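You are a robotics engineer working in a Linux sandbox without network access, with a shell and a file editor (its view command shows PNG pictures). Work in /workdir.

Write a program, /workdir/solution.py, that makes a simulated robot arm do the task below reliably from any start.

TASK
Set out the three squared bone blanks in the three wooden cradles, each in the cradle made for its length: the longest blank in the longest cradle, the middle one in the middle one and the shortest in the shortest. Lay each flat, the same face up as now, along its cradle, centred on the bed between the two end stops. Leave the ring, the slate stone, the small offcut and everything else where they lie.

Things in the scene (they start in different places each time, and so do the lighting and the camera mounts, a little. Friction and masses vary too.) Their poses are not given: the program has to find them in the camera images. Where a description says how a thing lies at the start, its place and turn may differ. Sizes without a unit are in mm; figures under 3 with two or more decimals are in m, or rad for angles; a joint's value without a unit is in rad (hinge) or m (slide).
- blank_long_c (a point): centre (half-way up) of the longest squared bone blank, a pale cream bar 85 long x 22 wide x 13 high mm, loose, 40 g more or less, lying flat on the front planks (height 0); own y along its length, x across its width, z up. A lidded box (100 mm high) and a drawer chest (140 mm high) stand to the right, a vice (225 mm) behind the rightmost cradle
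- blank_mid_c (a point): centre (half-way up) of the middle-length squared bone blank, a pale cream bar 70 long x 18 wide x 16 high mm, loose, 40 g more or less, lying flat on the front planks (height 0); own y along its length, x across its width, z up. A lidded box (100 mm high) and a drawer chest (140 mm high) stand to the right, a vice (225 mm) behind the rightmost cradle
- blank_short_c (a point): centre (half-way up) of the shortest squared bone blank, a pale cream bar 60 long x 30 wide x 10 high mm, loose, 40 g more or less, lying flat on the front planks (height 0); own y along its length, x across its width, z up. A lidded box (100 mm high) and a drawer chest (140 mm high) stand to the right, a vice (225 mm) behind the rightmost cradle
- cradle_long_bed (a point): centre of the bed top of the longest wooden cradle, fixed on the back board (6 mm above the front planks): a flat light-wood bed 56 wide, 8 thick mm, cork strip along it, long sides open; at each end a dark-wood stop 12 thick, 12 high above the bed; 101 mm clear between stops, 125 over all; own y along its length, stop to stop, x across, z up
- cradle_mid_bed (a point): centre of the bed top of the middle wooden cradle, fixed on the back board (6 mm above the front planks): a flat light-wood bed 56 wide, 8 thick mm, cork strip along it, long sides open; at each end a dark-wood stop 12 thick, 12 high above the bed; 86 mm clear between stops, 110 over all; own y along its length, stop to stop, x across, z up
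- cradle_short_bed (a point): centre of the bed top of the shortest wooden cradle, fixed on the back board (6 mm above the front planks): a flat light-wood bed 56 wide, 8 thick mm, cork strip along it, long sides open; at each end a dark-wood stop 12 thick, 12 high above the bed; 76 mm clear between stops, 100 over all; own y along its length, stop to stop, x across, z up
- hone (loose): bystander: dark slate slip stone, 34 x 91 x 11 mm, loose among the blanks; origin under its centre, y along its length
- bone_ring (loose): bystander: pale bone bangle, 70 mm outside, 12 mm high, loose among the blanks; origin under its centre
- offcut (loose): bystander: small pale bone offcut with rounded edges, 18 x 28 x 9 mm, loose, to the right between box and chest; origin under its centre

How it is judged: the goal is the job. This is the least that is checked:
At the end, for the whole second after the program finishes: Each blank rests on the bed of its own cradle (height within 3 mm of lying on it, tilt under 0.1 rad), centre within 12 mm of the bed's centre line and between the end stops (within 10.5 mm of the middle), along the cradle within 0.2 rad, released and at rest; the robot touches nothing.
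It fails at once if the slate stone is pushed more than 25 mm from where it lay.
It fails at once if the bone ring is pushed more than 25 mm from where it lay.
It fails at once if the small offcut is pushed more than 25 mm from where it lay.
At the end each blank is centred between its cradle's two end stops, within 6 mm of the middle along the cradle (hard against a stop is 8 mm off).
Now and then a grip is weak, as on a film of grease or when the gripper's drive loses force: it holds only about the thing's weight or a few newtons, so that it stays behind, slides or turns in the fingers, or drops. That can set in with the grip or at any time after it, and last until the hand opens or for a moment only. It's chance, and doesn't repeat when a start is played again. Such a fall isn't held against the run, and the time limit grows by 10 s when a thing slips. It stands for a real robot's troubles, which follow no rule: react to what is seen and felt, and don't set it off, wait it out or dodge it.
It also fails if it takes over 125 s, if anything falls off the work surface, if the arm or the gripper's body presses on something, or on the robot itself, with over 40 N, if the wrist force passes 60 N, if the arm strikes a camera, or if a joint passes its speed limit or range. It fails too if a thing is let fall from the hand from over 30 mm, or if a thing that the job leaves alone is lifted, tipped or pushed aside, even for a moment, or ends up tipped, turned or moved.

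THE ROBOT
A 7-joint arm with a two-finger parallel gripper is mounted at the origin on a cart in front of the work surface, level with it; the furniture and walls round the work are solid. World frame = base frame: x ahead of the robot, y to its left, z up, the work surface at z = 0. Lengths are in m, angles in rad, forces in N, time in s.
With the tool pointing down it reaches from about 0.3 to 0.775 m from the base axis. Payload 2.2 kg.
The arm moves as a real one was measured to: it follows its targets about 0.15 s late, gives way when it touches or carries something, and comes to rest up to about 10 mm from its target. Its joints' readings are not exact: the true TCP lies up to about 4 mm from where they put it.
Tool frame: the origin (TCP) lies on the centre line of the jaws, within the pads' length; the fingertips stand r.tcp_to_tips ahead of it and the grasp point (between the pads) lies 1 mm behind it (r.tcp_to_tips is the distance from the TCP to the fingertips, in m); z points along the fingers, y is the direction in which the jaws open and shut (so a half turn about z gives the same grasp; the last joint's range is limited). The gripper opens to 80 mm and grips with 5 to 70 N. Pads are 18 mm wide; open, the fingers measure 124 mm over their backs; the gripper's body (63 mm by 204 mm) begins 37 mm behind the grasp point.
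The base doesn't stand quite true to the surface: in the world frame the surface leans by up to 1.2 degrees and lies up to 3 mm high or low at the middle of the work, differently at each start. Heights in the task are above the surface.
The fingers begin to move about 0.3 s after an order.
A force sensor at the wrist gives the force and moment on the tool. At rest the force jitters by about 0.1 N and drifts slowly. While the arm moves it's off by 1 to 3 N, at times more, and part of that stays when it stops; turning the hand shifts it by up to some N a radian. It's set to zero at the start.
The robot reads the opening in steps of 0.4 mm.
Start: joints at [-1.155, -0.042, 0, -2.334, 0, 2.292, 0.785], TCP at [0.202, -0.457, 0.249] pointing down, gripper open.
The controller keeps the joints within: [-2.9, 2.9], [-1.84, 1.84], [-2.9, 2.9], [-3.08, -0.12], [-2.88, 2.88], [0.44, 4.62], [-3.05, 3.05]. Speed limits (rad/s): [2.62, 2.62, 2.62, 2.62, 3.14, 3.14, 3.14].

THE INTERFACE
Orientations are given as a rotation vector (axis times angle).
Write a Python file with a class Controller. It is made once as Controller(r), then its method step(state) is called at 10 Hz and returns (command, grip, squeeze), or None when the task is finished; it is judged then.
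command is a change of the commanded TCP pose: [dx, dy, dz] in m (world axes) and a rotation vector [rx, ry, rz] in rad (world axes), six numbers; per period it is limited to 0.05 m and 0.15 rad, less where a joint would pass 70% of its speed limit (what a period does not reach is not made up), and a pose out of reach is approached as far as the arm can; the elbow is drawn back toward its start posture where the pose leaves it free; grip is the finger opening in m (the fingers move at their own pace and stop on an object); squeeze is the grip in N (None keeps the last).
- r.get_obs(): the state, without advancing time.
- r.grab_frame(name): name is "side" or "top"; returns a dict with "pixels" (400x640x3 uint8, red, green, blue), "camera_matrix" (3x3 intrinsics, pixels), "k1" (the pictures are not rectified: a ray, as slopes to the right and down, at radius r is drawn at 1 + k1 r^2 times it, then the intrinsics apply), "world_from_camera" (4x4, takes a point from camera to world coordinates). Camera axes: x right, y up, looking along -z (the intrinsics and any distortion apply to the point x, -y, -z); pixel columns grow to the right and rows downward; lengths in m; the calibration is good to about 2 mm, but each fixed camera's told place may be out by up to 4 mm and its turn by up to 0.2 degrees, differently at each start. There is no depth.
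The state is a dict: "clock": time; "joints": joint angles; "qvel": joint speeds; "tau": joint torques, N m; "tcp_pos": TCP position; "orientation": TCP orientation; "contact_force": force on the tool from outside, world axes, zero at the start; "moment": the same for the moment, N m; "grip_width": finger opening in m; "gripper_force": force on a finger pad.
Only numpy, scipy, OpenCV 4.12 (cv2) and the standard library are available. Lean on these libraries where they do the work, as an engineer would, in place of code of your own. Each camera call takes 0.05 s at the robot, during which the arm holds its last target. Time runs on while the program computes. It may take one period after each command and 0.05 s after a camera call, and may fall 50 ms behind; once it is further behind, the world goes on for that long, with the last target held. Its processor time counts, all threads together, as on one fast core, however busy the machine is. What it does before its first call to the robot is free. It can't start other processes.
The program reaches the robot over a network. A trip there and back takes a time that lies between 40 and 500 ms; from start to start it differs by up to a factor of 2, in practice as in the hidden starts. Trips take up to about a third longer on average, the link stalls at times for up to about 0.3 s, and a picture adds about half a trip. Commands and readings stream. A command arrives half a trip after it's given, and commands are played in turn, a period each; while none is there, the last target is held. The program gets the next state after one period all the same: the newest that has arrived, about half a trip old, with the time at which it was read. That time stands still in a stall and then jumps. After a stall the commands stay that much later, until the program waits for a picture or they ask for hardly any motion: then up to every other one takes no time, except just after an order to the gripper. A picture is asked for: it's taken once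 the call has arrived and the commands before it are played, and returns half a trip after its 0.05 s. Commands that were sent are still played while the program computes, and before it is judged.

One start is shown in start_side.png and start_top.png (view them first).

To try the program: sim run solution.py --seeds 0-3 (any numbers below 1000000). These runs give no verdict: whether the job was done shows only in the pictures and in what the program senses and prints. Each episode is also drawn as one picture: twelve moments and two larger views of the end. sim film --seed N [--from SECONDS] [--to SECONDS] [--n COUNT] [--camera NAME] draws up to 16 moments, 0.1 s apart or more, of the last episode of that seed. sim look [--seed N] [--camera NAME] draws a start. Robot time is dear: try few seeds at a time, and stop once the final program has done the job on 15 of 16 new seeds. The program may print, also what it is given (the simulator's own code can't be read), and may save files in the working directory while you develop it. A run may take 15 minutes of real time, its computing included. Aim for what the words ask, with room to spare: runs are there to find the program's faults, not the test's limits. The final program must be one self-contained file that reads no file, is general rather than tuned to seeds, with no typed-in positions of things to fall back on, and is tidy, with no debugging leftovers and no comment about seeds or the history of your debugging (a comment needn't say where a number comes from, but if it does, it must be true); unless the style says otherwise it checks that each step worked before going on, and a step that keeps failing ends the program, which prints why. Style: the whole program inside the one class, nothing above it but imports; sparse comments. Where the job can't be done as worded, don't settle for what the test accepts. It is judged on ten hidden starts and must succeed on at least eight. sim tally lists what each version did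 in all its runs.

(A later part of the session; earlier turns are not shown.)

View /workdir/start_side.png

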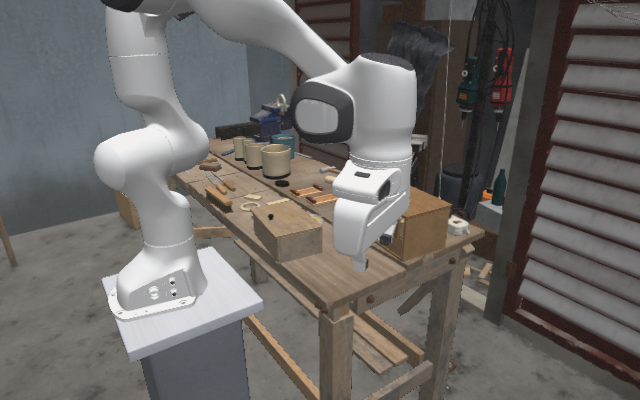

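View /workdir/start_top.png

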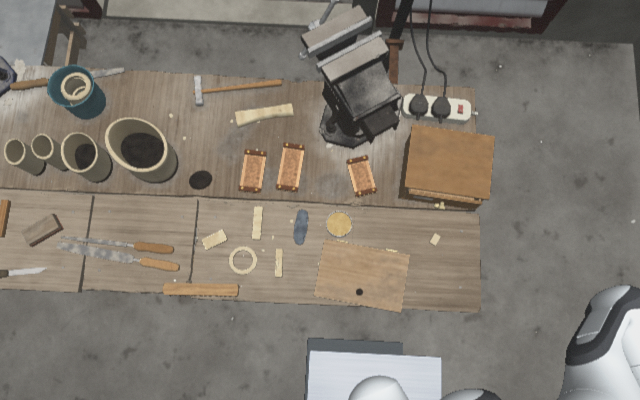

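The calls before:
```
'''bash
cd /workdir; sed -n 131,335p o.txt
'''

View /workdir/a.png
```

```text
130 14.07 [520. 250.  80.] [-5.4 -3.1  2.3] [-0.4  1.  -1. ] [-0.4 -0.6 -0.1] 80.1 [ 0.5 -0.   0.  -1.9]
131 14.17 [520. 250.  80.] [-5.4 -3.1  2.3] [-0.4  1.  -1. ] [-0.3 -0.8 -0.2] 80.1 
132 14.28 [520. 250.  80.] [-5.4 -3.1  2.3] [-0.4  1.  -1. ] [-0.3 -0.6 -0.3] 80.1 
133 14.37 [520. 250.  80.] [-5.4 -3.1  2.3] [-0.4  1.  -1. ] [-0.1 -0.6 -0.1] 80.1 
134 14.47 [520. 250.  80.] [-5.4 -3.1  2.3] [-0.4  1.  -1. ] [-0.3 -0.7 -0.2] 80.1 
135 14.57 [520. 250.  80.] [-5.4 -3.1  2.3] [-0.4  1.  -1. ] [-0.2 -0.8 -0.4] 80.1 
136 14.67 [520. 250.  80.] [-5.4 -3.1  2.3] [-0.4  1.  -1. ] [-0.1 -0.7 -0.3] 80.1 
137 14.77 [520. 250.  80.] [-5.4 -3.1  2.3] [-0.4  1.  -0.9] [-0.5 -0.9 -0.3] 80.1 
138 14.86 [520. 250.  80.] [-5.4 -3.1  2.3] [-0.4  1.  -1. ] [-0.1 -1.  -0.2] 80.1 
139 14.93 [520. 250.  80.] [-5.4 -3.1  2.3] [-0.4  1.  -0.9] [-0.3 -0.8 -0.1] 80.1 
140 14.93 [521. 250.  80.] [-6.4 -3.1  2.3] [-0.4  1.  -0.9] [-0.3 -0.8 -0.1] 80.1 [ 0.5 -0.   0.  -1.9]
141 15.66 [522. 250.  80.] [-7.4 -3.1  2.3] [-0.4  1.  -1. ] [-0.2 -1.1 -0.1] 80.1 
142 15.77 [522. 250.  80.] [-7.4 -3.1  2.3] [-0.4  1.  -1. ] [-0.2 -0.7 -0.3] 80.1 
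143 15.87 [522. 250.  80.] [-7.1 -3.   2.5] [-0.4  0.9 -0.9] [-0.3 -0.8 -0.5] 80.1 
144 15.96 [522. 250.  80.] [-6.5 -2.7  2.9] [-0.3  0.9 -0.9] [-0.2 -1.  -0.3] 79.8 
145 16.06 [522. 250.  80.] [-6.2 -2.5  3.2] [-0.3  0.8 -0.9] [-0.4 -1.  -0.3] 72.2 
146 16.16 [522. 250.  80.] [-6.1 -2.6  3.3] [-0.3  0.8 -0.9] [-0.3 -0.7 -0.5] 62.7 
147 16.27 [522. 250.  80.] [-6.1 -2.5  3.3] [-0.3  0.8 -0.9] [-0.2 -0.9 -0. ] 51.8 
148 16.36 [522. 250.  80.] [-6.1 -2.5  3.3] [-0.3  0.8 -0.9] [-0.3 -1.  -0.2] 42.7 
149 16.46 [522. 250.  80.] [-6.1 -2.5  3.3] [-0.3  0.8 -0.9] [-0.2 -0.8 -0.3] 32.9 
150 16.55 [522. 250.  80.] [-6.1 -2.5  3.3] [-0.3  0.8 -0.9] [-0.2 -0.9 -0.2] 30.6 [ 0.5 -0.   0.  -1.9]
151 16.65 [524. 250.  80.] [-8.1 -2.5  3.3] [-0.3  0.8 -0.9] [-0.2 -0.9 -0.2] 30.2 
152 16.75 [526. 250.  80.] [-10.1  -2.5   3.3] [-0.3  0.8 -0.9] [-0.2 -0.9 -0.2] 29.9 
153 16.86 [526. 250.  80.] [-10.1  -2.5   3.3] [-0.3  0.8 -0.9] [-0.4 -0.9 -0.3] 29.9 
154 16.96 [526. 250.  80.] [-9.4 -2.5  3.5] [-0.3  0.8 -0.9] [-0.3 -0.6  0.2] 29.9 
155 17.06 [526. 250.  80.] [-7.6 -2.6  3.8] [-0.2  0.7 -0.9] [-0.1 -0.5  0.2] 29.9 
156 17.17 [526. 250.  80.] [-6.1 -2.7  3.7] [-0.2  0.6 -1. ] [ 0.2 -0.6 -0.5] 29.9 
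157 17.26 [526. 250.  80.] [-5.8 -2.7  3.2] [-0.2  0.6 -1. ] [-0.1 -0.9 -0.5] 29.9 
158 17.37 [526. 250.  80.] [-5.8 -2.7  3. ] [-0.2  0.6 -1. ] [-0.3 -0.8 -0.2] 29.9 
159 17.46 [526. 250.  80.] [-5.7 -2.7  3. ] [-0.2  0.6 -1. ] [-0.2 -0.8 -0.2] 29.9 
160 17.56 [526. 250.  80.] [-5.7 -2.7  3. ] [-0.2  0.6 -1. ] [-0.4 -0.7 -0.2] 29.9 [ 0.4 -0.   0.  -1.9]
161 17.67 [526. 250.  80.] [-5.7 -2.7  3. ] [-0.2  0.6 -1. ] [-0.  -0.9 -0.2] 29.9 
162 17.76 [525. 250.  80.] [-4.7 -2.7  3. ] [-0.2  0.6 -1. ] [ 0.1 -0.6 -0.2] 29.9 
163 17.86 [524. 250.  80.] [-3.7 -2.7  3. ] [-0.2  0.6 -1. ] [-0.1 -0.9  0. ] 29.9 
164 17.95 [524. 250.  80.] [-3.7 -2.7  3.1] [-0.2  0.6 -1. ] [-0.3 -0.6 -0.1] 29.9 
165 18.06 [524. 250.  80.] [-3.7 -2.7  3. ] [-0.2  0.6 -1. ] [-0.3 -0.7 -0.2] 29.9 
166 18.16 [524. 250.  80.] [-3.7 -2.7  3.1] [-0.2  0.6 -1. ] [-0.3 -0.9  0.1] 29.9 
167 18.27 [524. 250.  80.] [-3.7 -2.7  3. ] [-0.2  0.6 -1. ] [-0.1 -0.7 -0. ] 29.9 
168 18.37 [524. 250.  80.] [-3.7 -2.7  3. ] [-0.2  0.6 -1. ] [-0.2 -0.7  0. ] 29.9 
169 18.47 [524. 250.  80.] [-3.7 -2.7  3. ] [-0.2  0.6 -1. ] [-0.2 -0.8 -0.1] 29.9 
170 18.57 [524. 250.  80.] [-3.7 -2.7  3. ] [-0.2  0.6 -1. ] [ 0.  -0.7  0.1] 29.9 [ 0.4 -0.   0.  -1.9]
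171 18.66 [524. 250.  80.] [-3.7 -2.7  3. ] [-0.2  0.6 -1. ] [-0.1 -0.8 -0.2] 29.9 
172 18.76 [524. 250.  80.] [-3.7 -2.7  3. ] [-0.2  0.6 -1. ] [ 0.1 -0.5 -0.3] 29.9 
173 18.86 [522. 250.  80.] [-1.7 -2.7  3. ] [-0.2  0.6 -1. ] [ 0.  -0.6 -0.3] 29.9 
174 18.97 [520. 250.  80.] [ 0.3 -2.7  3. ] [-0.2  0.6 -1. ] [-0.1 -0.5 -0. ] 29.9 
175 19.04 [520. 250.  80.] [ 0.3 -2.7  3. ] [-0.2  0.6 -1. ] [-0.2 -0.8 -0. ] 29.9 
176 19.16 [520. 250.  80.] [ 0.3 -2.7  3. ] [-0.2  0.6 -1. ] [ 0.  -0.7 -0.4] 29.9 
177 19.26 [520. 250.  80.] [-0.2 -2.9  2.6] [-0.2  0.7 -1. ] [-0.2 -0.8  0.2] 29.9 
178 19.36 [520. 250.  80.] [-1.  -3.2  2. ] [-0.3  0.8 -0.9] [-0.4 -1.3 -0. ] 29.9 
179 19.46 [520. 250.  80.] [-1.2 -3.3  1.8] [-0.3  0.8 -0.9] [-0.2 -0.8 -0.1] 29.9 
180 19.54 [520. 250.  80.] [-1.2 -3.2  1.8] [-0.3  0.8 -0.9] [-0.1 -0.8 -0.1] 29.9 [ 0.4 -0.   0.  -1.9]
181 19.67 [520. 250.  80.] [-1.2 -3.2  1.8] [-0.3  0.8 -0.9] [-0.2 -0.8 -0.3] 29.9 
182 19.76 [520. 250.  80.] [-1.2 -3.3  1.8] [-0.3  0.8 -0.9] [ 0.  -0.9 -0.3] 29.9 
183 19.87 [520. 250.  80.] [-1.2 -3.3  1.8] [-0.3  0.8 -0.9] [-0.2 -0.9 -0.2] 29.9 
184 19.96 [520. 251.  80.] [-1.2 -4.3  1.8] [-0.3  0.8 -0.9] [-0.1 -1.1 -0. ] 29.9 
185 20.07 [520. 252.  80.] [-1.2 -5.3  1.8] [-0.3  0.8 -0.9] [-0.3 -0.7 -0.2] 29.9 
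186 20.16 [520. 252.  80.] [-1.2 -5.2  1.8] [-0.3  0.8 -0.9] [-0.2 -0.9 -0.2] 29.9 
187 20.26 [520. 252.  80.] [-1.3 -5.   1.8] [-0.3  0.8 -0.9] [-0.2 -1.  -0. ] 29.9 
188 20.35 [520. 252.  80.] [-1.6 -4.3  1.8] [-0.2  0.8 -0.9] [-0.6 -0.6 -0.4] 29.9 
189 20.46 [520. 252.  80.] [-1.9 -3.7  1.8] [-0.2  0.8 -0.8] [ 0.1 -0.7 -0.4] 29.9 
190 20.54 [520. 252.  80.] [-2.  -3.7  1.8] [-0.2  0.8 -0.8] [ 0.1 -0.6 -0.1] 29.9 [ 0.4 -0.   0.  -1.9]
191 20.64 [520. 252.  80.] [-2.  -3.6  1.8] [-0.2  0.8 -0.8] [-0.2 -0.7 -0.1] 29.9 
192 20.77 [520. 252.  80.] [-2.  -3.6  1.8] [-0.2  0.8 -0.8] [-0.6 -0.6 -0.5] 29.9 
193 20.86 [520. 252.  80.] [-2.  -3.6  1.8] [-0.2  0.8 -0.8] [-0.2 -1.1 -0.4] 29.9 
194 20.96 [520. 252.  80.] [-2.  -3.6  1.8] [-0.2  0.8 -0.8] [-0.4 -0.8 -0.1] 29.9 
195 21.06 [520. 254.  80.] [-2.  -5.6  1.8] [-0.2  0.8 -0.8] [-0.2 -0.8 -0.3] 29.9 
196 21.16 [520. 256.  80.] [-2.  -7.6  1.8] [-0.2  0.8 -0.8] [-0.2 -0.8 -0.3] 29.9 
197 21.26 [520. 256.  80.] [-2.  -7.6  1.8] [-0.2  0.8 -0.8] [-0.2 -0.7 -0.2] 29.9 
198 21.35 [520. 256.  80.] [-2.1 -7.3  1.8] [-0.2  0.8 -0.8] [-0.3 -0.8 -0.5] 29.9 
199 21.47 [520. 256.  80.] [-2.9 -5.7  1.8] [-0.1  0.9 -0.6] [-0.1 -0.2 -0.1] 29.9 
200 21.56 [520. 256.  80.] [-3.4 -4.7  1.8] [-0.1  0.9 -0.5] [-0.4 -0.2  0. ] 29.9 [ 0.4  0.   0.  -1.9]
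201 21.66 [520. 256.  80.] [-3.5 -4.5  1.8] [-0.1  0.9 -0.5] [-0.3 -1.1 -0.2] 29.9 
202 21.76 [520. 256.  80.] [-3.5 -4.5  1.8] [-0.1  0.9 -0.5] [-0.1 -0.9 -0.2] 29.9 
203 21.86 [520. 256.  80.] [-3.5 -4.5  1.8] [-0.1  0.9 -0.5] [ 0.  -0.8 -0.3] 29.9 
204 21.96 [520. 256.  80.] [-3.5 -4.5  1.8] [-0.1  0.9 -0.5] [-0.3 -0.9 -0.5] 29.9 
205 22.06 [520. 256.  80.] [-3.5 -4.5  1.8] [-0.1  0.9 -0.5] [-0.3 -0.9 -0.4] 29.9 
206 22.17 [520. 255.  80.] [-3.5 -3.5  1.8] [-0.1  0.9 -0.5] [-0.1 -1.  -0.3] 29.9 
207 22.26 [520. 254.  80.] [-3.5 -2.5  1.8] [-0.1  0.9 -0.5] [-0.1 -0.8 -0.1] 29.9 
208 22.36 [520. 254.  80.] [-3.5 -2.5  1.8] [-0.1  0.9 -0.5] [-0.4 -0.8 -0.2] 29.9 
209 22.46 [520. 254.  80.] [-3.5 -2.5  1.8] [-0.1  0.9 -0.5] [-0.3 -0.4 -0.2] 29.9 
210 22.56 [520. 254.  80.] [-3.5 -2.5  1.8] [-0.1  0.9 -0.5] [-0.  -0.9 -0. ] 29.9 [ 0.5  0.   0.  -1.9]
211 22.67 [520. 254.  80.] [-3.5 -2.5  1.8] [-0.1  0.9 -0.5] [-0.  -0.7  0.1] 29.9 
212 22.76 [520. 254.  80.] [-3.5 -2.5  1.8] [-0.1  0.9 -0.5] [ 0.  -0.7 -0.1] 29.9 
213 22.86 [520. 254.  80.] [-3.5 -2.5  1.8] [-0.1  0.9 -0.5] [ 0.1 -0.9 -0.3] 29.9 
214 22.97 [520. 254.  80.] [-3.5 -2.5  1.8] [-0.1  0.9 -0.5] [-0.  -0.9 -0.2] 29.9 
215 23.07 [520. 254.  80.] [-3.5 -2.5  1.8] [-0.1  0.9 -0.5] [-0.  -0.7 -0.1] 29.9 
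216 23.14 [520. 254.  80.] [-3.5 -2.5  1.8] [-0.1  0.9 -0.5] [-0.2 -0.8 -0. ] 29.9 
217 23.25 [520. 252.  80.] [-3.5 -0.5  1.8] [-0.1  0.9 -0.5] [-0.2 -0.8 -0.3] 29.9 
218 23.37 [520. 250.  80.] [-3.5  1.5  1.8] [-0.1  0.9 -0.5] [ 0.  -0.8  0. ] 29.9 
219 23.45 [520. 250.  80.] [-3.5  1.5  1.8] [-0.1  0.9 -0.5] [-0.2 -0.7 -0.3] 29.9 
220 23.56 [520. 250.  80.] [-3.4  1.4  1.8] [-0.1  0.9 -0.5] [-0.1 -0.2  0. ] 29.9 [ 0.5  0.   0.  -1.9]
221 23.66 [520. 250.  80.] [-3.   0.6  1.8] [-0.2  0.8 -0.6] [ 0.1 -0.7  0.2] 29.9 
222 23.77 [520. 250.  80.] [-2.5 -0.6  1.8] [-0.2  0.8 -0.7] [-0.2 -1.  -0.3] 29.9 
223 23.86 [520. 250.  80.] [-2.4 -0.8  1.8] [-0.2  0.8 -0.7] [ 0.1 -0.3 -0.3] 29.9 
224 23.96 [520. 250.  80.] [-2.4 -0.8  1.8] [-0.2  0.8 -0.7] [-0.3 -0.7 -0.1] 29.9 
225 24.06 [520. 250.  80.] [-2.4 -0.8  1.8] [-0.2  0.8 -0.7] [-0.3 -0.6 -0.3] 29.9 
226 24.16 [520. 250.  80.] [-2.4 -0.8  1.8] [-0.2  0.8 -0.7] [-0.1 -0.9 -0.4] 29.9 
227 24.27 [520. 250.  80.] [-2.4 -0.8  1.8] [-0.2  0.8 -0.7] [-0.2 -0.6 -0.3] 29.9 
228 24.34 [519.7 250.   78.7] [-2.1 -0.8  3.1] [-0.2  0.8 -0.7] [ 0.  -0.6 -0.4] 29.9 
229 24.47 [519.  250.   75.3] [-1.3 -0.8  6.5] [-0.2  0.8 -0.7] [-0.2 -0.8  0.3] 29.9 
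230 24.56 [517.8 250.   70.3] [-0.2 -0.8 11.5] [-0.2  0.8 -0.7] [-0.1 -0.5 -0.1] 29.9 [ 0.4 -0.   0.  -1.9]
231 24.65 [516.5 250.   64.2] [ 1.  -0.9 17.5] [-0.2  0.8 -0.7] [ 0.3 -0.6  0.1] 29.9 
232 24.76 [515.  250.   57.5] [ 1.3 -1.4 23. ] [-0.3  1.  -0.7] [-0.1 -1.3  0.4] 29.9 
233 24.85 [513.5 250.   50.8] [ 1.2 -2.2 26.7] [-0.4  1.2 -0.7] [ 0.1 -0.7 -0.1] 29.9 
234 24.97 [512.2 250.   44.7] [ 0.8 -3.1 26.4] [-0.5  1.4 -0.7] [-0.3  0.1  0.4] 29.9 
235 25.07 [511.  250.   39.7] [ 0.5 -3.8 24.4] [-0.5  1.4 -0.7] [ 0.3 -0.5  0.1] 29.9 
236 25.17 [510.3 250.   36.3] [ 0.  -4.4 20.5] [-0.5  1.5 -0.7] [ 0.4 -0.2 -0.5] 29.9 
237 25.27 [510. 250.  35.] [-0.7 -4.9 15. ] [-0.5  1.5 -0.7] [ 0.6 -0.9 -0.5] 29.9 
238 25.34 [510. 250.  35.] [-1.4 -4.9 10.6] [-0.5  1.5 -0.7] [-0.2 -0.8 -0.1] 29.9 
239 25.46 [510. 250.  35.] [-2.3 -4.8  5.3] [-0.5  1.4 -0.7] [-0.3 -0.5 -0.1] 29.9 
240 25.55 [510. 250.  35.] [-2.7 -4.7  2.9] [-0.4  1.4 -0.6] [ 0.  -0.5 -0.1] 29.9 [ 0.4  0.   0.  -1.9]
241 25.66 [510. 250.  35.] [-2.6 -4.6  2.2] [-0.4  1.4 -0.6] [ 0.1 -0.6  0. ] 29.9 
242 25.75 [510. 250.  35.] [-2.5 -4.5  2.3] [-0.4  1.3 -0.6] [-0.  -0.5 -0.1] 29.9 
243 25.86 [510. 250.  35.] [-2.4 -4.5  2.3] [-0.4  1.3 -0.6] [ 0.  -0.9 -0.1] 29.9 
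244 25.96 [510. 250.  35.] [-2.4 -4.5  2.3] [-0.4  1.3 -0.6] [-0.4 -1.1 -0.3] 29.9 
245 26.07 [510. 250.  35.] [-2.4 -4.5  2.3] [-0.4  1.3 -0.6] [-0.1 -0.7 -0.2] 29.9 
246 26.17 [510.  250.   33.8] [-2.4 -4.5  3.5] [-0.4  1.3 -0.6] [-0.  -0.7 -0. ] 29.9 
247 26.26 [510.  250.   32.6] [-2.4 -4.5  4.7] [-0.4  1.3 -0.6] [-0.  -0.6  0.1] 29.9 
248 26.36 [510.  250.   31.4] [-2.4 -4.5  5.9] [-0.4  1.3 -0.6] [-0.1 -0.8 -0.3] 29.9 
249 26.46 [510.  250.   30.2] [-2.4 -4.5  7.1] [-0.4  1.3 -0.6] [-0.  -0.8 -0.1] 29.9 
250 26.56 [510. 250.  29.] [-2.5 -4.6  8. ] [-0.4  1.3 -0.6] [-0.4 -0.8 -0. ] 29.9 [ 0.4  0.   0.  -1.9]
251 26.64 [510.  250.   27.8] [-2.7 -4.7  8.4] [-0.4  1.3 -0.6] [-0.2 -0.6 -0. ] 29.9 
252 26.77 [510.  250.   26.6] [-3.  -4.8  7.9] [-0.4  1.3 -0.6] [ 0.  -0.8 -0.2] 29.9 
253 26.86 [510.  250.   25.4] [-3.2 -4.9  7.8] [-0.4  1.3 -0.6] [-0.3 -1.  -0.2] 29.9 
254 26.96 [510.  250.   24.2] [-3.4 -5.   7.7] [-0.4  1.3 -0.6] [ 0.  -0.9 -0.3] 29.9 
255 27.07 [510. 250.  23.] [-3.5 -5.1  7.8] [-0.4  1.3 -0.7] [-0.1 -1.2 -0.4] 29.9 
256 27.15 [510.  250.   21.8] [-3.7 -5.1  8.1] [-0.4  1.3 -0.7] [-0.2 -0.8 -0.4] 29.9 
257 27.26 [510.  250.   20.6] [-3.9 -5.2  8. ] [-0.4  1.3 -0.7] [-0.4 -0.6 -0.7] 29.9 
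258 27.36 [510.  250.   19.4] [-4.  -5.3  8.1] [-0.4  1.3 -0.6] [-0.2 -0.8 -0.3] 29.9 
259 27.46 [510.  250.   18.2] [-4.2 -5.4  8.1] [-0.4  1.3 -0.7] [-0.1 -0.8 -0.7] 29.9 
260 27.57 [510. 250.  17.] [-4.4 -5.5  8.1] [-0.4  1.3 -0.7] [-0.  -0.9 -1. ] 29.9 [ 0.4  0.   0.  -1.9]
261 27.66 [510.  250.   15.8] [-4.6 -5.6  8.2] [-0.4  1.3 -0.7] [-0.2 -1.2 -0. ] 29.9 
262 27.75 [510.  250.   14.6] [-4.8 -5.7  8.4] [-0.4  1.3 -0.7] [-0.4 -1.  -0. ] 29.9 
263 27.86 [510.  250.   13.4] [-5.  -5.8  8.3] [-0.4  1.3 -0.7] [-0.1 -1.  -0.1] 29.9 
264 27.97 [510.  250.   12.2] [-5.2 -5.9  8.3] [-0.4  1.3 -0.7] [ 0.6 -1.1 -0.1] 29.9 
265 28.06 [510. 250.  11.] [-5.3 -6.   8.4] [-0.4  1.3 -0.7] [ 0.  -0.7 -0.2] 29.9 
266 28.17 [510.  250.    9.8] [-5.4 -6.   8.4] [-0.4  1.3 -0.7] [ 0.1 -0.8 -0.4] 29.9 
267 28.27 [510.  250.    8.6] [-5.4 -6.   8.5] [-0.4  1.3 -0.7] [-0.5 -1.1 -0. ] 29.9 
268 28.37 [510.  250.    7.4] [-5.4 -6.   8.5] [-0.4  1.3 -0.7] [-0.4 -0.6  0.1] 29.9 
269 28.46 [510.  250.    6.2] [-5.4 -6.   8.6] [-0.4  1.3 -0.7] [-0.  -0.3 -0.2] 29.9 
270 28.55 [510. 250.   5.] [-5.4 -6.   8.7] [-0.4  1.3 -0.7] [-0.1 -0.5 -0.3] 29.9 [ 0.4  0.   0.  -1.9]
271 28.67 [510.  250.    3.8] [-5.4 -6.   8.5] [-0.4  1.3 -0.7] [-0.2 -1.  -0.3] 29.9 
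272 28.75 [510.  250.    2.6] [-5.4 -6.   8.7] [-0.4  1.3 -0.7] [ 0.3 -0.7 -0.1] 29.9 
273 28.86 [510.  250.    1.4] [-5.4 -6.   8.6] [-0.4  1.3 -0.7] [-0.2 -0.9 -0.2] 29.9 
274 28.97 [510.  250.    0.2] [-5.4 -6.   8.5] [-0.4  1.3 -0.7] [-0.3 -1.2  0.8] 29.9 
275 29.05 [510. 250.  -1.] [-5.3 -6.   9.6] [-0.4  1.3 -0.7] [-3.  -2.1  4.7] 29.9 
276 29.16 [510.  250.   -2.2] [-5.3 -6.  10.8] [-0.4  1.3 -0.7] [-2.8 -2.3  4.7] 29.9 
277 29.26 [510.  250.   -3.4] [-5.4 -6.  12. ] [-0.4  1.3 -0.7] [-2.8 -2.3  5.5] 29.9 
278 29.34 [510.  250.   -4.6] [-5.4 -6.  13.2] [-0.4  1.3 -0.7] [-3.  -2.6  6.6] 29.9 
279 29.45 [510.  250.   -5.8] [-5.4 -6.  14.3] [-0.4  1.3 -0.7] [-3.2 -2.5  7.6] 29.9 
280 29.54 [510.  250.   -5.8] [-5.4 -6.  14.3] [-0.4  1.3 -0.7] [-3.5 -2.8  8.7] 29.9 [ 0.4  0.   0.  -1.9]
281 29.67 [510.  250.   -5.8] [-5.4 -6.  14.3] [-0.4  1.3 -0.7] [-3.6 -2.9 10.1] 29.9 
282 29.76 [510.  250.   -5.8] [-5.5 -6.  14.2] [-0.4  1.3 -0.7] [-4.  -2.9 11.1] 29.9 
283 29.86 [510.  250.   -5.8] [-5.4 -6.1 14.2] [-0.4  1.3 -0.7] [-4.  -3.  11.1] 29.9 
284 29.97 [510.  250.   -5.8] [-5.5 -6.  14.2] [-0.4  1.3 -0.7] [-3.8 -3.  11.3] 29.9 
285 30.04 [510.  250.   -5.8] [-5.4 -6.  14.2] [-0.4  1.3 -0.7] [-3.8 -3.1 10.9] 29.9 
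286 30.16 [510.  250.   -5.8] [-5.5 -6.  14.2] [-0.4  1.3 -0.7] [-4.1 -3.1 11. ] 29.9 
287 30.26 [510.  250.   -5.8] [-5.4 -6.  14.2] [-0.4  1.3 -0.7] [-4.1 -3.  11. ] 29.9 
288 30.36 [510.  250.   -5.8] [-5.5 -6.  14.2] [-0.4  1.3 -0.7] [-4.  -3.1 11. ] 29.9 
289 30.46 [510.  250.   -5.8] [-5.4 -6.  14.2] [-0.4  1.3 -0.7] [-3.9 -3.  11.1] 29.9 
290 30.54 [510.  250.   -4.8] [-5.4 -6.  13.2] [-0.4  1.3 -0.7] [-3.7 -3.  11. ] 29.9 [ 0.4  0.   0.  -1.9]
291 31.02 [510.  250.   -3.8] [-5.4 -6.  12.2] [-0.4  1.3 -0.7] [-4.  -3.  10.9] 29.9 
292 31.10 [510.  250.   -2.8] [-5.4 -6.  11.2] [-0.4  1.3 -0.7] [-4.2 -3.1 10.9] 29.9 
293 31.23 [510.  250.   -1.8] [-5.4 -6.  10.2] [-0.4  1.3 -0.7] [-4.  -3.  10.8] 29.9 
294 31.32 [510.  250.   -0.8] [-5.5 -6.   9.2] [-0.4  1.3 -0.7] [-4.  -3.  10.9] 29.9 
295 31.42 [510.  250.    0.2] [-5.4 -6.   8.2] [-0.4  1.3 -0.7] [-4.  -3.  11.1] 29.9 
296 31.51 [510.  250.    1.2] [-5.4 -6.   7.2] [-0.4  1.3 -0.7] [-4.1 -3.2 11. ] 29.9 
297 31.62 [510.  250.    2.2] [-5.4 -6.   6.2] [-0.4  1.3 -0.7] [-4.4 -3.1 10.9] 29.9 
298 31.73 [510.  250.    3.2] [-5.4 -6.   5.3] [-0.4  1.3 -0.7] [-4.4 -3.3 10.8] 29.9 
299 31.80 [510.  250.    4.2] [-5.4 -6.   4.3] [-0.4  1.3 -0.7] [-4.8 -3.4 10.6] 29.9 
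300 31.93 [510.  250.    5.2] [-5.4 -6.   3.3] [-0.4  1.3 -0.7] [-5.2 -3.5 10.1] 29.9 [ 0.4  0.   0.  -1.9]
301 32.01 [510.  250.    6.2] [-5.3 -6.   2.3] [-0.4  1.3 -0.7] [-5.1 -3.4  9.5] 29.9 
302 32.12 [510.  250.    8.7] [-5.3 -6.  -0.1] [-0.4  1.3 -0.7] [-4.9 -3.4  8.7] 29.9 
303 32.23 [510.  250.   15.6] [-5.3 -6.  -7.1] [-0.4  1.3 -0.7] [-4.7 -3.4  7.6] 29.9 
304 32.30 [510.  250.   26.4] [ -5.3  -6.  -17.8] [-0.4  1.3 -0.7] [-4.6 -3.1  7. ] 29.9 
305 32.42 [510.  250.   40.2] [ -5.1  -5.9 -31.4] [-0.4  1.2 -0.7] [-1.9 -2.   1.3] 29.9 
306 32.52 [510.  250.   56.4] [ -2.5  -4.6 -45.7] [-0.2  0.9 -0.7] [-0.5 -1.8 -1.1] 29.9 
307 32.62 [510.  250.   74.4] [  1.1  -2.9 -58.6] [ 0.   0.4 -0.7] [ 0.4 -1.7 -1.3] 29.9 
308 32.72 [510.  250.   93.4] [  5.8  -0.6 -66.9] [ 0.4 -0.4 -0.7] [ 0.3 -0.5 -0.4] 29.9 
309 32.82 [510.  250.  112.8] [  9.    1.  -71.2] [ 0.6 -0.7 -0.6] [-0.1 -0.   0.8] 29.9 
310 32.92 [510.  250.  131.8] [ 10.6   1.8 -70.2] [ 0.6 -0.8 -0.6] [ 0.2 -1.9 -0.5] 29.9 [ 0.4  0.   0.  -1.9]
311 33.02 [510.  250.  149.8] [ 10.8   1.9 -69.8] [ 0.6 -0.8 -0.6] [-1.4 -1.1  0.2] 29.9 
312 33.12 [510. 250. 166.] [ 10.4   1.8 -63.9] [ 0.6 -0.8 -0.6] [-1.  -0.7  0.3] 29.9 
313 33.22 [510.  250.  179.8] [  9.9   1.6 -59.4] [ 0.6 -0.7 -0.6] [-1.4 -0.9 -0.9] 29.9 
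314 33.32 [510.  250.  190.6] [  9.3   1.4 -51.1] [ 0.6 -0.7 -0.6] [-0.5 -3.2  2.2] 29.9 
315 33.41 [510.  250.  197.5] [  8.4   1.  -42.1] [ 0.6 -0.7 -0.6] [ 0.9 -1.3 -0.3] 29.9 
316 33.52 [510. 250. 200.] [  7.    0.4 -27.1] [ 0.6 -0.7 -0.6] [ 0.6 -1.7  2.5] 29.9 
317 33.62 [510. 250. 200.] [  5.8  -0.2 -16. ] [ 0.6 -0.6 -0.6] [ 0.9 -0.6  0.4] 29.9 
318 33.72 [510. 250. 200.] [ 4.6 -0.7 -7.3] [ 0.6 -0.6 -0.6] [ 0.9 -0.   0.7] 29.9 
319 33.83 [508.9 251.5 200.7] [ 4.8 -2.6 -3.4] [ 0.6 -0.5  0.1] [-0.  -0.2  0.6] 29.9 
320 33.92 [505.8 255.6 202.8] [ 7.6 -6.9 -4.9] [ 0.5 -0.5  2. ] [ 0.1 -0.6 -0.9] 29.9 [ 0.4  0.   0.  -1.9]
321 34.02 [500.9 262.1 206.1] [ 12.3 -13.5  -8.3] [ 0.5 -0.4  4.9] [-0.1 -0.9 -0.1] 29.9 
322 34.12 [494.4 270.8 210.4] [ 18.5 -21.8 -12.7] [ 0.5 -0.4  8.8] [ 0.4 -1.2  0. ] 29.9 
323 34.22 [486.6 281.2 215.6] [ 25.1 -29.9 -17.9] [ 0.5 -0.4 12.9] [ 0.8 -1.4 -0.3] 29.9 
324 34.33 [477.6 293.2 221.6] [ 30.3 -35.1 -22.5] [ 0.5 -0.4 16.4] [ 1.4 -1.8 -1.2] 29.9 
325 34.42 [467.7 306.4 228.2] [ 35.1 -39.6 -25.8] [ 0.5 -0.4 19.6] [-0.5 -1.4 -1.8] 29.9 
326 34.52 [457.2 320.4 235.2] [ 38.5 -42.4 -27.3] [ 0.5 -0.4 22.2] [-0.1  0.3  0.8] 29.9 
327 34.61 [446.2 335.1 242.5] [ 41.8 -45.8 -28.6] [ 0.6 -0.4 24.6] [ 0.5 -1.   0.4] 29.9 
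328 34.73 [435. 350. 250.] [ 41.8 -45.3 -28. ] [ 0.6 -0.4 25.2] [ 0.8 -2.1 -1.2] 29.9 
329 34.83 [423.8 364.9 257.5] [ 42.1 -46.2 -28.6] [ 0.7 -0.4 26. ] [-0.2  0.3 -0.7] 29.9 
330 34.91 [412.8 379.6 264.8] [ 43.3 -48.9 -30.1] [ 0.8 -0.5 27.4] [0.9 0.5 2.2] 29.9 [ 0.6  0.   0.  -1.2]
331 35.02 [402.3 393.7 271.8] [ 39.4 -46.  -28.7] [ 0.9 -0.5 26.2] [ 1.   0.8 -1. ] 29.9 
332 35.12 [392.4 406.8 278.4] [ 37.2 -44.5 -27.5] [ 1.  -0.6 25.5] [-0.6 -0.3  0.5] 29.9 
333 35.22 [383.4 418.8 284.4] [ 35.6 -43.2 -26.4] [ 1.1 -0.6 24.8] [-0.7 -1.8 -1.4] 29.9 
334 35.33 [375.6 429.2 289.6] [ 32.1 -39.2 -24. ] [ 1.1 -0.6 22.8] [-0.4 -0.   0.6] 29.9
```

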